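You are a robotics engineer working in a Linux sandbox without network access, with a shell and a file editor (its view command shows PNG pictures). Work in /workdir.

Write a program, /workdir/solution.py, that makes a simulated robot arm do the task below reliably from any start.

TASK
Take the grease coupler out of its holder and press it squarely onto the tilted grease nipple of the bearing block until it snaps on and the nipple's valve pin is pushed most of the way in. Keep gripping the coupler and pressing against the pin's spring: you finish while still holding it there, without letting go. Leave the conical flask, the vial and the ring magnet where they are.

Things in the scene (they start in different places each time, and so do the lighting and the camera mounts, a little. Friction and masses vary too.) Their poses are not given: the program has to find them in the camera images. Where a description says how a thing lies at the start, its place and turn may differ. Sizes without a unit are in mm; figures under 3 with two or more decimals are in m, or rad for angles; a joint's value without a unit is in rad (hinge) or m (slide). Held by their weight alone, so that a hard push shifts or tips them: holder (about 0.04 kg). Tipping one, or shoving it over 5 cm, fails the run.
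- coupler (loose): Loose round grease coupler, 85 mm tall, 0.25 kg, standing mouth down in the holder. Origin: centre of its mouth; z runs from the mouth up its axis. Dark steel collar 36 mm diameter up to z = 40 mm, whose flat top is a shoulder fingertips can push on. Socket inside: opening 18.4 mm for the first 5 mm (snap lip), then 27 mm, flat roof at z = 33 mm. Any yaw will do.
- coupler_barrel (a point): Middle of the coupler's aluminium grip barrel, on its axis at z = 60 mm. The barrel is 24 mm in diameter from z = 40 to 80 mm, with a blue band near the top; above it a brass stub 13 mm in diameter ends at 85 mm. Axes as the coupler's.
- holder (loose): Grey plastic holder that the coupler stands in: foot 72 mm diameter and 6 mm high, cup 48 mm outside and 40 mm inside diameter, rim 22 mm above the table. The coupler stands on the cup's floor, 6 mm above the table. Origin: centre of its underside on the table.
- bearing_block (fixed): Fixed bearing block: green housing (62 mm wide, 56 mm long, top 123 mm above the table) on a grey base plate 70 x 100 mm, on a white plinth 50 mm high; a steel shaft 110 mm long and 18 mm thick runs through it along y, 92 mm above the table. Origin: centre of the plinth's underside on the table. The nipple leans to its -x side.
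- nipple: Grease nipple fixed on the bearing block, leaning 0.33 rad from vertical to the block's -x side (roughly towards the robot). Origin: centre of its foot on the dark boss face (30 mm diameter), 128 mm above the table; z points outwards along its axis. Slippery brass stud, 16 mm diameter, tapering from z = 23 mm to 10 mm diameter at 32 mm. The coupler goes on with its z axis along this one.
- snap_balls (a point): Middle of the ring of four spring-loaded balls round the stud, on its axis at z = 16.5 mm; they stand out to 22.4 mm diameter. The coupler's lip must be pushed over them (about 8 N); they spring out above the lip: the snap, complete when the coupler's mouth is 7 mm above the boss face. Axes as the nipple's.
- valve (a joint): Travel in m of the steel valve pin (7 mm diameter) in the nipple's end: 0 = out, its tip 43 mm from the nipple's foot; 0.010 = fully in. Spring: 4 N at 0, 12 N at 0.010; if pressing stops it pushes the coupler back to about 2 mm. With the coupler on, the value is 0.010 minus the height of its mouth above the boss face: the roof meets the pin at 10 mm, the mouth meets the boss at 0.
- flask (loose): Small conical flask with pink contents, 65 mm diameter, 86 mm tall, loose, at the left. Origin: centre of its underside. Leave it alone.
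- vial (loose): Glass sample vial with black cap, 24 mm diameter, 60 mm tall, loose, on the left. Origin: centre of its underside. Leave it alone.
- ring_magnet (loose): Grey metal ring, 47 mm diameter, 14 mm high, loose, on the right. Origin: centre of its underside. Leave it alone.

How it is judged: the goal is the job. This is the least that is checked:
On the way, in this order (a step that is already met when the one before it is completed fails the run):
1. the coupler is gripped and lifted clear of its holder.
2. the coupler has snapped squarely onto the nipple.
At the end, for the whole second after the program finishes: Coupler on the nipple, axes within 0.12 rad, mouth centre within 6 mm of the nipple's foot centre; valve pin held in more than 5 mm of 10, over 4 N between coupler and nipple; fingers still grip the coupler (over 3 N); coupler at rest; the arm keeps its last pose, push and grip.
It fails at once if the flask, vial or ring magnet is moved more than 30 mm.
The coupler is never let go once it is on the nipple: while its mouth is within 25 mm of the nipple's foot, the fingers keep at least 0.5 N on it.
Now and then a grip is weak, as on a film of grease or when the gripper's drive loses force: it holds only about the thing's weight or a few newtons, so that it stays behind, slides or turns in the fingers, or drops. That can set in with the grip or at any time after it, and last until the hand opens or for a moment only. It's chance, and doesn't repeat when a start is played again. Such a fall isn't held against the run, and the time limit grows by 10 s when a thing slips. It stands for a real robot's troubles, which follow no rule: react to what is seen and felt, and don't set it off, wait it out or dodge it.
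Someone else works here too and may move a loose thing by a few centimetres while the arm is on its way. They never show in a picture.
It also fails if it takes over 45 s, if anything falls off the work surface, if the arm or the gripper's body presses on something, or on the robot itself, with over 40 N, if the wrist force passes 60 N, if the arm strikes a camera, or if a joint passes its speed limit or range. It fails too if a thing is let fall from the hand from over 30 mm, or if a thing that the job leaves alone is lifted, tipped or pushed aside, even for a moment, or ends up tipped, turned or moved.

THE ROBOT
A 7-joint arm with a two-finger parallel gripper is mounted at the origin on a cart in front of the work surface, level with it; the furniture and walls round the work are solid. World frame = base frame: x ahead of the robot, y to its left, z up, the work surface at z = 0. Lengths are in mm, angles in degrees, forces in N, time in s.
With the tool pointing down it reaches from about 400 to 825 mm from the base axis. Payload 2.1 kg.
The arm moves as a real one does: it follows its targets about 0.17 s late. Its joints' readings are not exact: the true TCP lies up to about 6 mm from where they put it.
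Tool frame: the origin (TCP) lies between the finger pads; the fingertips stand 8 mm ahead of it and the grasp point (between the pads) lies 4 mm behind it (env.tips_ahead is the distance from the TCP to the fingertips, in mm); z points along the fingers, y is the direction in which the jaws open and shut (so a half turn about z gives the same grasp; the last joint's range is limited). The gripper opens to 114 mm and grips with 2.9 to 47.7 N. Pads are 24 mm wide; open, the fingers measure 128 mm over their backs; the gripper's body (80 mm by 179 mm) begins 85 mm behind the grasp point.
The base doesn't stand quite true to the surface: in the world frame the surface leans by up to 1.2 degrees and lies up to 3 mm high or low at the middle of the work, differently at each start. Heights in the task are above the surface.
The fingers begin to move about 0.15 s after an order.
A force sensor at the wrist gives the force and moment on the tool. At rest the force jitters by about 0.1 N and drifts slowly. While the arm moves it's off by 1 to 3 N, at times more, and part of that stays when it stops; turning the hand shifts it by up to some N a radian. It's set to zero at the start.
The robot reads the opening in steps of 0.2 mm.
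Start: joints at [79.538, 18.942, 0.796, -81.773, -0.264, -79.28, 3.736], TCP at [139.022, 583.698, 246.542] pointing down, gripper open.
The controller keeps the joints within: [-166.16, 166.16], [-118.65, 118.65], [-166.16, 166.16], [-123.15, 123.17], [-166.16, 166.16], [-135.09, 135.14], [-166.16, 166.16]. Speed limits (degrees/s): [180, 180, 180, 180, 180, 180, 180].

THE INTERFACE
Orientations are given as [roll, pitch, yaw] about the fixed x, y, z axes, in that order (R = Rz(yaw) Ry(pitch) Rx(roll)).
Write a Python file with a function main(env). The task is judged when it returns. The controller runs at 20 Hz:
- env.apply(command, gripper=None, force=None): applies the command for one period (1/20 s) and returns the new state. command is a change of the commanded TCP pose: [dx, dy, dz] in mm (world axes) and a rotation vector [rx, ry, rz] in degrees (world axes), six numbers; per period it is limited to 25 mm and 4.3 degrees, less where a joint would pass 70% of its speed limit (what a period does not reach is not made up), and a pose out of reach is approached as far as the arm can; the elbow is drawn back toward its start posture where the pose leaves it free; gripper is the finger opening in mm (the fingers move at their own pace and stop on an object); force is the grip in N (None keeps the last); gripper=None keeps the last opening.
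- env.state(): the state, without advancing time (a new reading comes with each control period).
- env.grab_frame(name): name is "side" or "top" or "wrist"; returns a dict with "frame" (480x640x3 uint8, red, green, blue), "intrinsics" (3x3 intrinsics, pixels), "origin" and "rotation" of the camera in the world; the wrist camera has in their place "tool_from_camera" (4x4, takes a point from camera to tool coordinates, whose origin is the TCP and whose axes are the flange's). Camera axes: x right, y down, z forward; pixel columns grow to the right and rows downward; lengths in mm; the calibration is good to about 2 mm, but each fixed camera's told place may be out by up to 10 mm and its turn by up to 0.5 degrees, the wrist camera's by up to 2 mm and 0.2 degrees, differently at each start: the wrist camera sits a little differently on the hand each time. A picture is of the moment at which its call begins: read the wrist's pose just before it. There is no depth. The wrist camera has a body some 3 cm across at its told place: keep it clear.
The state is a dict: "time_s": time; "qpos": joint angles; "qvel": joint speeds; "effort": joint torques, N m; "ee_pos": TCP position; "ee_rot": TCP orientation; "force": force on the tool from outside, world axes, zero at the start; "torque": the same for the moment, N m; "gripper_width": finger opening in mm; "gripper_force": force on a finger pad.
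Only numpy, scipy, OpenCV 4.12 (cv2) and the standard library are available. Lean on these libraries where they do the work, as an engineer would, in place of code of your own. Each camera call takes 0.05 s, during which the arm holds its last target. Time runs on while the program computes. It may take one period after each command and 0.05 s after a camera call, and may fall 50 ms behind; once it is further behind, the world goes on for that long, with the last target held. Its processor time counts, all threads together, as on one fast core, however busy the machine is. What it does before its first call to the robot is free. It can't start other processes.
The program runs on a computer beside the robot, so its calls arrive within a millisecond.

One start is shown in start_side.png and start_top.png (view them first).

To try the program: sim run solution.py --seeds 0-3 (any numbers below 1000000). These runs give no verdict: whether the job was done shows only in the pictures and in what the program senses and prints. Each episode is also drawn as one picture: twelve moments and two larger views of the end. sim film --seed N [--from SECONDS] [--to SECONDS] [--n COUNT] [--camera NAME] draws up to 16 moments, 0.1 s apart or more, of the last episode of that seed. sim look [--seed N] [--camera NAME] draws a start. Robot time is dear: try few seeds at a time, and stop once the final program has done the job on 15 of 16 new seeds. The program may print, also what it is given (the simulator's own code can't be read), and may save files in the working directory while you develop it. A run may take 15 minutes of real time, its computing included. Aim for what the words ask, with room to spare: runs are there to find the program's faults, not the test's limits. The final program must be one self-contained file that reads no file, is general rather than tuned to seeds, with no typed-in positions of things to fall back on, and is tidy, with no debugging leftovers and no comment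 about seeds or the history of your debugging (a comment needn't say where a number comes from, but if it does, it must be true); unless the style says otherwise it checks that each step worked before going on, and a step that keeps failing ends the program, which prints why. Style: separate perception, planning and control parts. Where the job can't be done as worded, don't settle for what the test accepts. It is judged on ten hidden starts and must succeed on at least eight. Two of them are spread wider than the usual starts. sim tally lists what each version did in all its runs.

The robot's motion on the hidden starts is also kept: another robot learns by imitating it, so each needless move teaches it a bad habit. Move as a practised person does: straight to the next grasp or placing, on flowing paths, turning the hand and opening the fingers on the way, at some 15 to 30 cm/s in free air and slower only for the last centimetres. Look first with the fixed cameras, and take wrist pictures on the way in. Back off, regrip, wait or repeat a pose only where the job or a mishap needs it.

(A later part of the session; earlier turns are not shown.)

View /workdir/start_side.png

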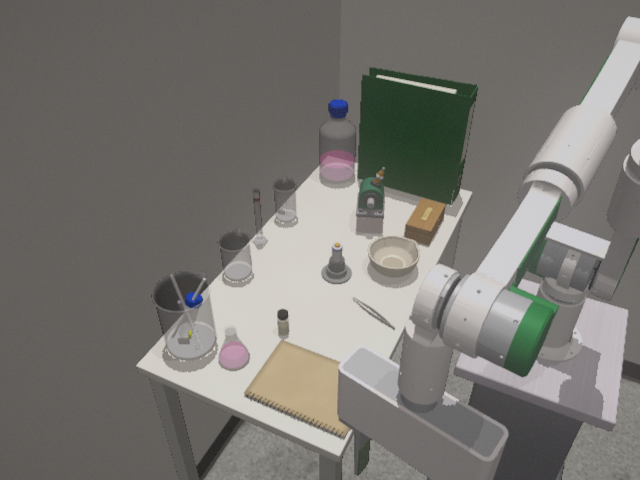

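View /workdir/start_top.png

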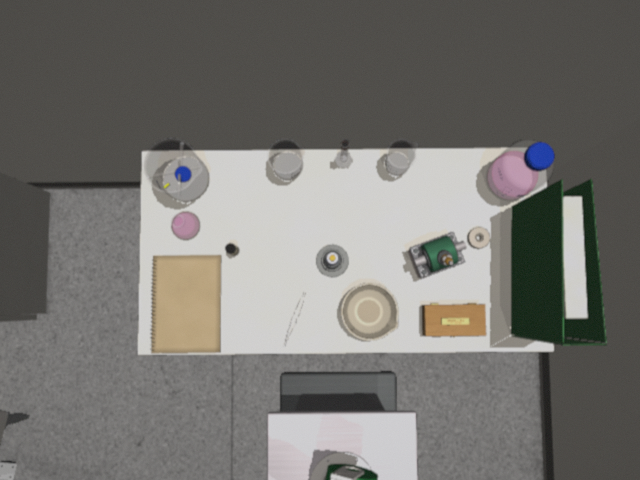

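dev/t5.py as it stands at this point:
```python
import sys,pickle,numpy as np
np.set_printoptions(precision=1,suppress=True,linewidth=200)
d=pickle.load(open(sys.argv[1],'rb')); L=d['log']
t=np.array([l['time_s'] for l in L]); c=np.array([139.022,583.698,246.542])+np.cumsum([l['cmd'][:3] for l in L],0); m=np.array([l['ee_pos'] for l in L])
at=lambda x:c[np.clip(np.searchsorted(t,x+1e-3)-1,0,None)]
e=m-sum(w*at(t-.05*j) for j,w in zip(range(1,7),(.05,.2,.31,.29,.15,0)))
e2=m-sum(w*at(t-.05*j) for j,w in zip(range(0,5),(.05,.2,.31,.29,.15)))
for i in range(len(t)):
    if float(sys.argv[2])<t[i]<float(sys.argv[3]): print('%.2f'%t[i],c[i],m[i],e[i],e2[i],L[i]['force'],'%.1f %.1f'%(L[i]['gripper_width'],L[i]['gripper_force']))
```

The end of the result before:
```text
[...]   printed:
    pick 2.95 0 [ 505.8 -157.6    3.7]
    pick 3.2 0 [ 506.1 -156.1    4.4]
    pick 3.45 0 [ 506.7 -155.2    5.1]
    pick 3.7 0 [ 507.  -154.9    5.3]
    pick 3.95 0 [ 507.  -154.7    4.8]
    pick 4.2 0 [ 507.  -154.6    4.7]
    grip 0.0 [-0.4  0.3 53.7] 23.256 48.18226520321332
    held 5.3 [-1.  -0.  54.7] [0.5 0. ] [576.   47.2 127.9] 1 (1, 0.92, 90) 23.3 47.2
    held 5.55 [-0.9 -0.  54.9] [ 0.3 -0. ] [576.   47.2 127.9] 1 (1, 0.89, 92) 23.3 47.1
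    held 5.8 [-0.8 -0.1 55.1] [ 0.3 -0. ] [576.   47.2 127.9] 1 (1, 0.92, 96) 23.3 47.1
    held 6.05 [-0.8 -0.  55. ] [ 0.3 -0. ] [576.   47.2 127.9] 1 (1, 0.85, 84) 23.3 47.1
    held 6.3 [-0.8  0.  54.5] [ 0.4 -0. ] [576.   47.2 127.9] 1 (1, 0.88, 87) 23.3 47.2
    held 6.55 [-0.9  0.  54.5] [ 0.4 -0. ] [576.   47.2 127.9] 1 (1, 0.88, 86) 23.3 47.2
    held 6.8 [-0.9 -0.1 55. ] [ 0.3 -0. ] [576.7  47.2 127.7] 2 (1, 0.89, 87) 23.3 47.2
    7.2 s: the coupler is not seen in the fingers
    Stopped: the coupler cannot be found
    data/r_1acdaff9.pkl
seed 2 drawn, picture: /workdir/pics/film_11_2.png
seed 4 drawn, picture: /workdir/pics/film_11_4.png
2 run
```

```bash
cd /workdir; cat > dev/v.py <<'E'
import cv2,numpy as np,pickle,sys
rows=[]
for a in sys.argv[1:]:
    fn,t0,n=a.split(':'); d=pickle.load(open('data/r_%s.pkl'%fn,'rb')); fr=[f for f in d['frames'] if f['state']['time_s']>=float(t0)][::int(n)][:6]
    ims=[cv2.putText(cv2.convertScaleAbs(f['frame'][...,::-1].copy(),alpha=1.2),'%.2f'%f['state']['time_s'],(5,20),0,.7,(0,0,255),2) for f in fr]; ims+=[ims[0]*0]*(6-len(ims))
    rows+=[np.hstack(ims[:3]),np.hstack(ims[3:])]
cv2.imwrite('m.png',np.vstack(rows))
E
python3 dev/v.py 834d1514:7.6:2 1acdaff9:7.0:1; python3 dev/t5.py data/r_834d1514.pkl 9.5 10.4 | cut -c1-50,85-
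```

View /workdir/m.png

```text
9.52 [621.6 105.7  61. ] [623.  103.7 108.5] [ 1.4 -2.8 -1.1] 54.1 0.0
9.57 [621.6 105.8  52.8] [623.3 103.8  97.9] [ 1.8 -1.9 -1. ] 54.1 0.0
9.62 [621.6 105.9  42.2] [624.5 103.7  88.4] [ 2.9 -2.1  1.9] 54.1 1.5
9.72 [621.7 106.   34.1] [628.1 101.2  74.5] [ 6.5 -4.9 34.5] 54.1 18.4
9.77 [623.6 103.3  57.9] [628.5 101.4  74.5] [ 6.9   -6.6  39.4] 54.1 19.6
9.82 [625.6 100.6  81.7] [628.4 101.   74.5] [ 6.7   -3.4  36.7] 54.1 18.7
9.87 [625.8 100.3  84.2] [628.1 101.1  75.1] [ 5.8 -5.1 19.7] 54.1 11.9
9.92 [625.8 100.3  84.2] [626.3 100.2  78.2] [ 3.  -4.1 -1.2] 54.1 0.4
9.97 [625.8 100.3  84.2] [624.5  99.3  82.6] [ 0.  -3.2  0.6] 54.1 0.3
10.02 [625.8 100.3  84.2] [624.3  99.2  86.7] [-1.1 -1.   1. ] 54.1 0.0
10.07 [625.8 100.3  84.2] [624.2 100.5  89.6] [-1.8 -2.2  1.5] 54.1 0.0
10.12 [625.8 100.3  84.2] [623.8 101.6  91.3] [-2.7 -1.8 -0.7] 54.1 0.0
10.17 [625.8 100.3  84.2] [623.6 101.2  92.4] [-2.5 -1.5 -0. ] 54.1 0.0
10.27 [625.7 100.4  83.6] [623.5 100.9  93.7] [-2.5 -1.8 -0.3] 54.1 0.0
10.32 [625.5 100.7  81.5] [623.5 100.9  94.1] [-2.4 -1.4 -0.8] 54.1 0.0
10.37 [625.1 101.2  78.2] [623.5 101.   94.2] [-2.7 -1.4 -0.3] 54.1 0.0
```

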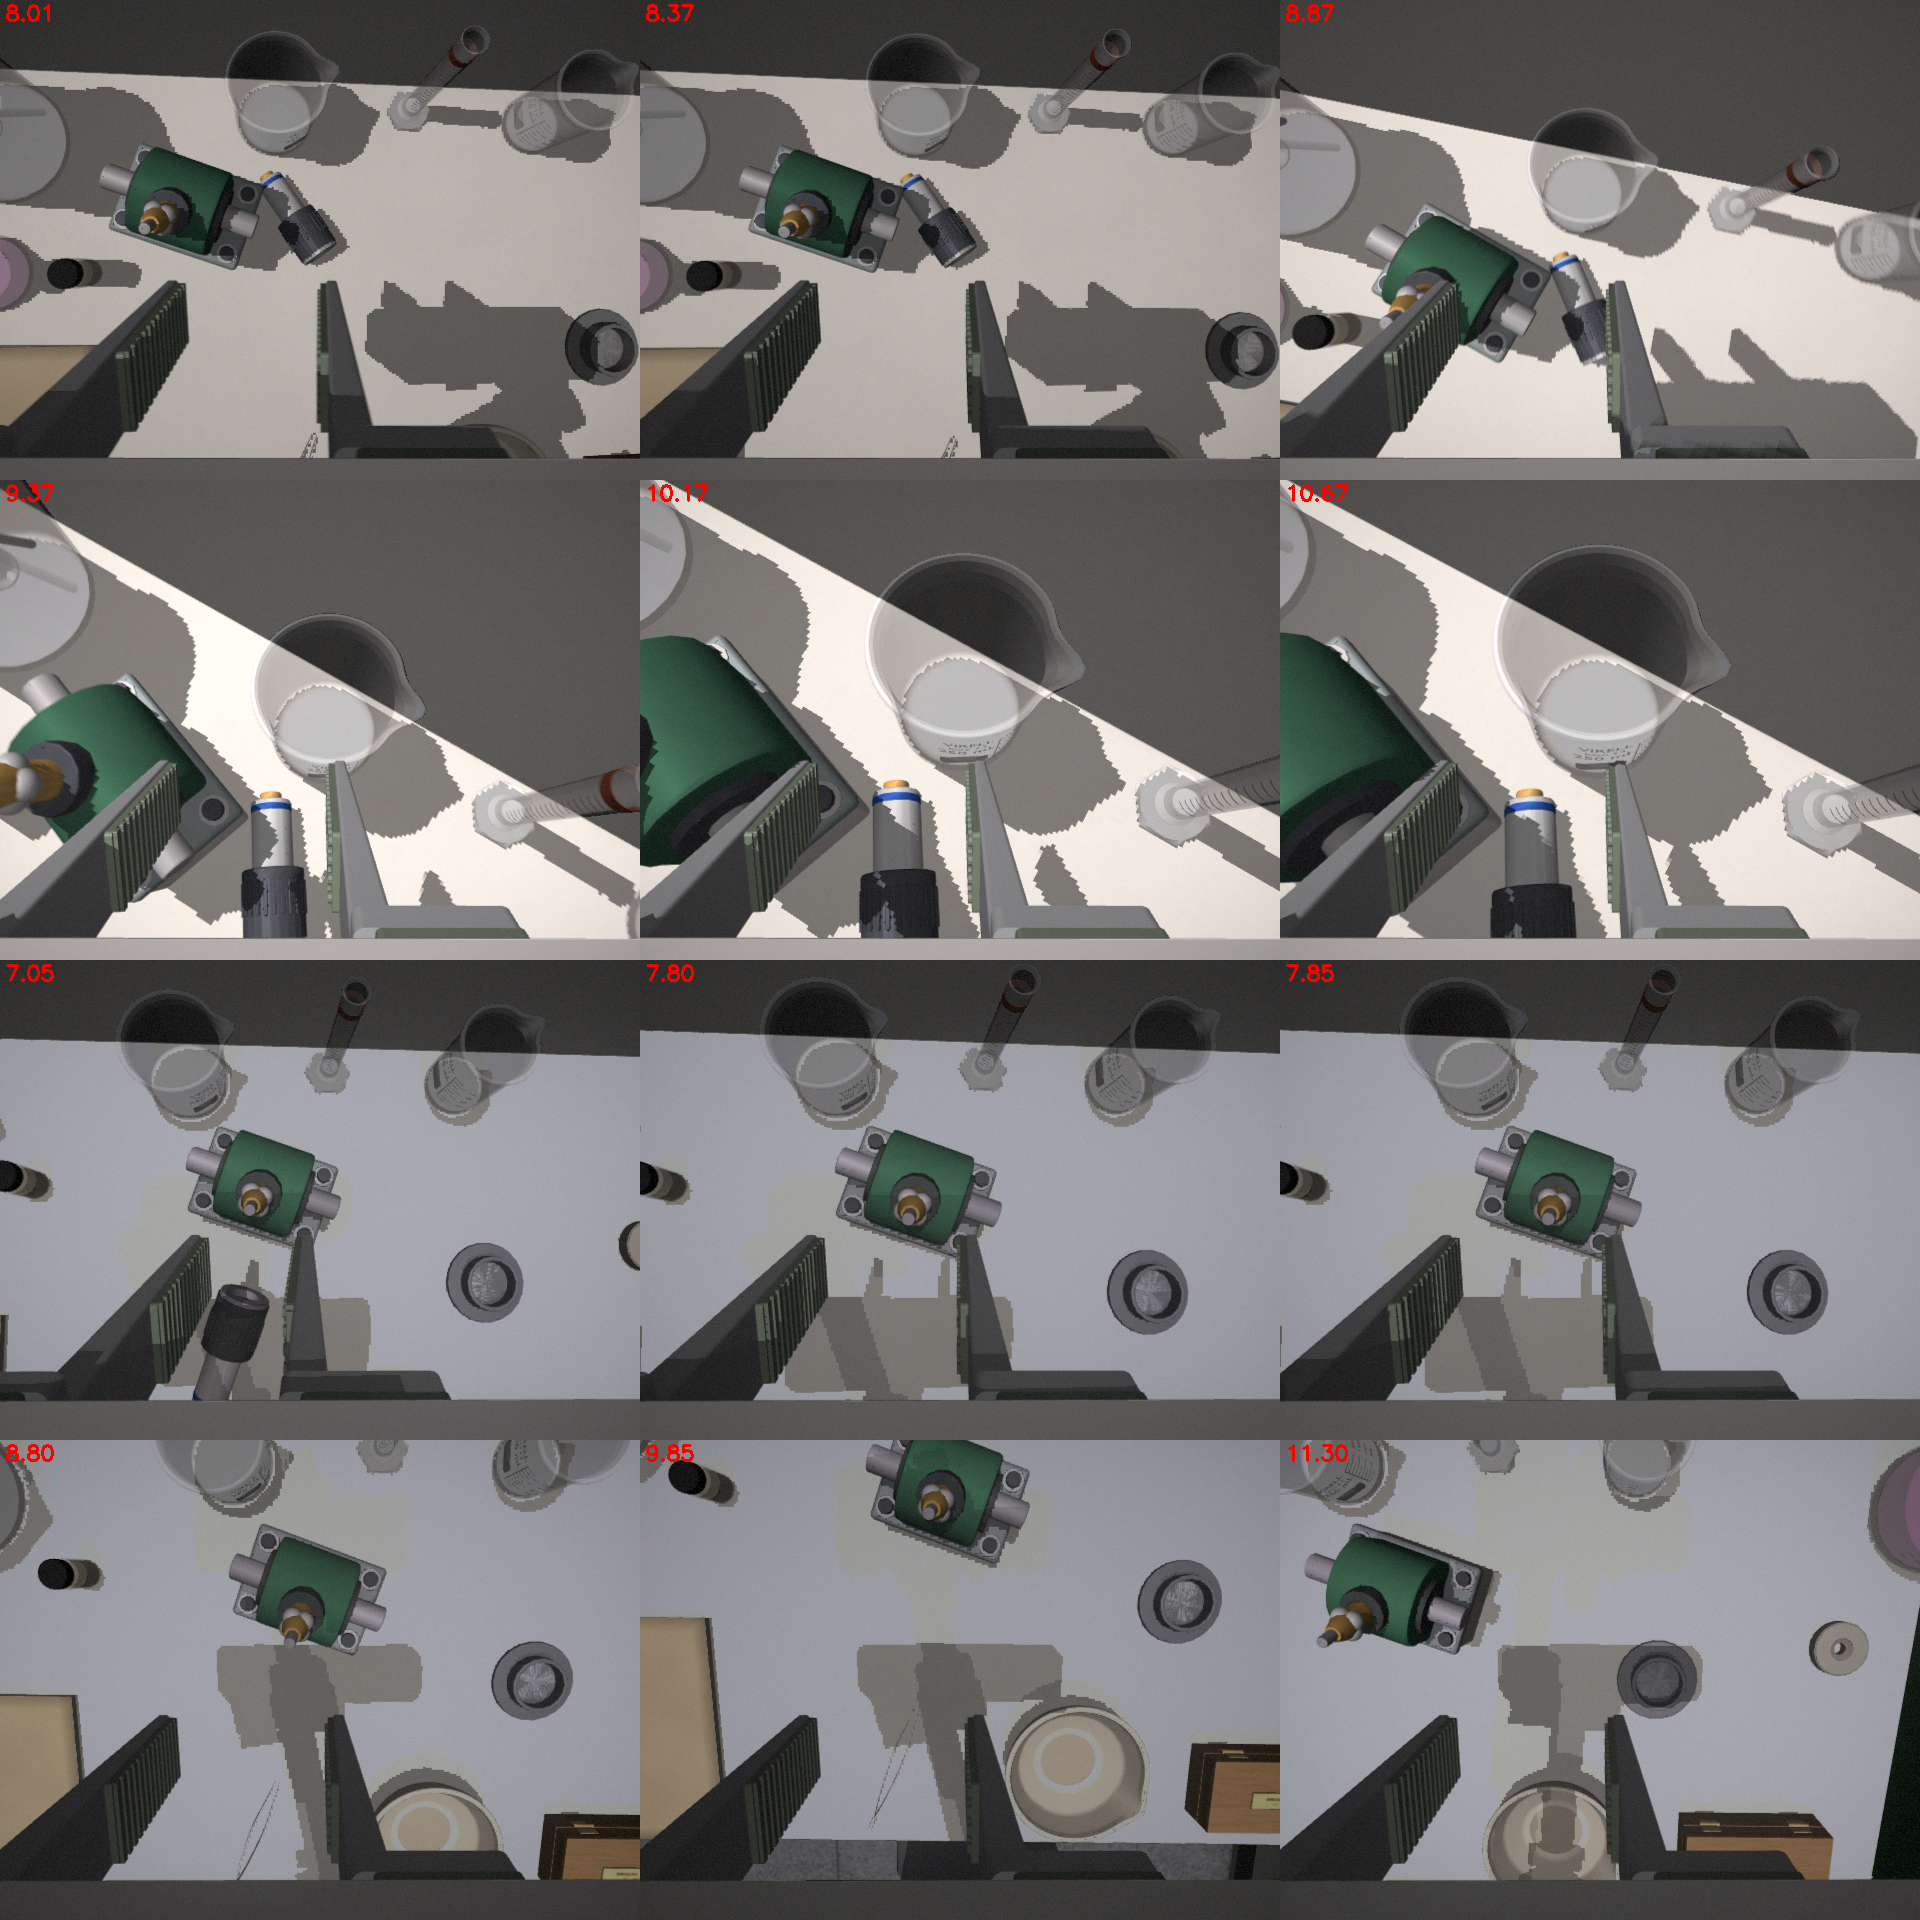

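```bash
cd /workdir; sim run dev/w.py --seeds 10,14,15,37,46,48,25,23,54,42 > o1.txt; grep -v -E '    (press|pick|held) ' o1.txt
```

```text
seed 10: ran (13.51 s, 0.06 s of it while the program computed)
  peaks (forces smoothed over 0.04 s; joint_speed as a share of its limit): {'wrist_N': 10.25, 'joint_speed': 0.24}
  printed:
    grip 90.0 [ 1.2 -1.1 53.3] 23.256 58.86503810326758
    Done: mouth -2.6 mm above the boss, 0.001 rad off its axis, pressing 10.4 N, gripping 56.8 N
    data/r_5d62446f.pkl
seed 14: ran (13.57 s, 0.07 s of it while the program computed)
  peaks (forces smoothed over 0.04 s; joint_speed as a share of its limit): {'wrist_N': 10.49, 'joint_speed': 0.22}
  printed:
    grip -90.0 [ 0.6  0.8 51.8] 23.256 45.042424153361935
    Done: mouth -1.2 mm above the boss, 0.001 rad off its axis, pressing 10.1 N, gripping 46.5 N
    data/r_6000b45f.pkl
seed 15: ran (15.46 s, 0.06 s of it while the program computed)
  peaks (forces smoothed over 0.04 s; joint_speed as a share of its limit): {'wrist_N': 9.47, 'joint_speed': 0.27}
  printed:
    4.5 s: the coupler is not where it was seen
    grip 90.0 [ 1.2 -1.4 53.1] 23.256 45.000534667633474
    Done: mouth -1.0 mm above the boss, 0.003 rad off its axis, pressing 10.9 N, gripping 45.0 N
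    data/r_fbebf6fe.pkl
seed 37: ran (19.86 s, 0.06 s of it while the program computed)
  peaks (forces smoothed over 0.04 s; joint_speed as a share of its limit): {'wrist_N': 10.55, 'joint_speed': 0.3}
  printed:
    grip 0.0 [ 0.5  0.7 53.5] 23.256 62.38014882488642
    4.6 s: the grip has gone weak (6.3 N)
    grip 70.0 [-0.7 -0.3 53.7] 23.256 45.89724163961364
    9.6 s: the grip has gone weak (9.9 N)
    grip 70.0 [-0.8 -0.  53.3] 23.256 45.59403492661659
    Done: mouth -4.5 mm above the boss, 0.002 rad off its axis, pressing 10.9 N, gripping 47.2 N
    data/r_0dc256f3.pkl
seed 46: ran (12.66 s, 0.06 s of it while the program computed)
  peaks (forces smoothed over 0.04 s; joint_speed as a share of its limit): {'wrist_N': 10.87, 'joint_speed': 0.25}
  printed:
    grip 0.0 [ 1.1  0.5 52. ] 23.256 45.5188813796849
    Done: mouth -1.9 mm above the boss, 0.003 rad off its axis, pressing 10.4 N, gripping 47.6 N
    data/r_7a67d176.pkl
seed 48: ran (12.05 s, 0.05 s of it while the program computed)
  peaks (forces smoothed over 0.04 s; joint_speed as a share of its limit): {'wrist_N': 10.76, 'joint_speed': 0.26}
  printed:
    grip -20.0 [ 5.2  0.1 53.3] 23.256 47.36953345600341
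    Done: mouth -1.6 mm above the boss, 0.002 rad off its axis, pressing 10.1 N, gripping 47.0 N
    data/r_96d5df0b.pkl
seed 25: ran (13.67 s, 0.07 s of it while the program computed)
  peaks (forces smoothed over 0.04 s; joint_speed as a share of its limit): {'wrist_N': 10.21, 'joint_speed': 0.29}
  printed:
    grip 0.0 [ 4.5 -0.4 53.1] 23.256 45.79210010891984
    Done: mouth -1.3 mm above the boss, 0.002 rad off its axis, pressing 10.5 N, gripping 46.1 N
    data/r_6ac38528.pkl
seed 23: ran (12.07 s, 0.07 s of it while the program computed)
  peaks (forces smoothed over 0.04 s; joint_speed as a share of its limit): {'wrist_N': 11.29, 'joint_speed': 0.25}
  printed:
    grip 0.0 [ 1.2  1.  50.9] 23.256 44.98910124399117
    Done: mouth -0.8 mm above the boss, 0.003 rad off its axis, pressing 10.4 N, gripping 45.0 N
    data/r_747c7554.pkl
seed 54: ran (12.65 s)
  peaks (forces smoothed over 0.04 s; joint_speed as a share of its limit): {'wrist_N': 10.95, 'joint_speed': 0.26}
  printed:
    grip 0.0 [-0.5 -3.5 54.4] 23.256 65.17105008708313
    Done: mouth -2.3 mm above the boss, 0.003 rad off its axis, pressing 10.7 N, gripping 65.0 N
    data/r_faaab11b.pkl
seed 42: ran (12.6 s, 0.05 s of it while the program computed)
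  peaks (forces smoothed over 0.04 s; joint_speed as a share of its limit): {'wrist_N': 10.9, 'joint_speed': 0.24}
  printed:
    grip -10.0 [ 0.8 -0.4 52. ] 23.256 45.12280140101211
    Done: mouth -2.5 mm above the boss, 0.003 rad off its axis, pressing 10.3 N, gripping 47.2 N
    data/r_cb2896be.pkl
seed 10 drawn, picture: /workdir/pics/film_21_10.png
seed 14 drawn, picture: /workdir/pics/film_21_14.png
seed 15 drawn, picture: /workdir/pics/film_21_15.png
seed 23 drawn, picture: /workdir/pics/film_21_23.png
seed 25 drawn, picture: /workdir/pics/film_21_25.png
seed 37 drawn, picture: /workdir/pics/film_21_37.png
seed 42 drawn, picture: /workdir/pics/film_21_42.png
seed 46 drawn, picture: /workdir/pics/film_21_46.png
seed 48 drawn, picture: /workdir/pics/film_21_48.png
seed 54 drawn, picture: /workdir/pics/film_21_54.png
10 run
```

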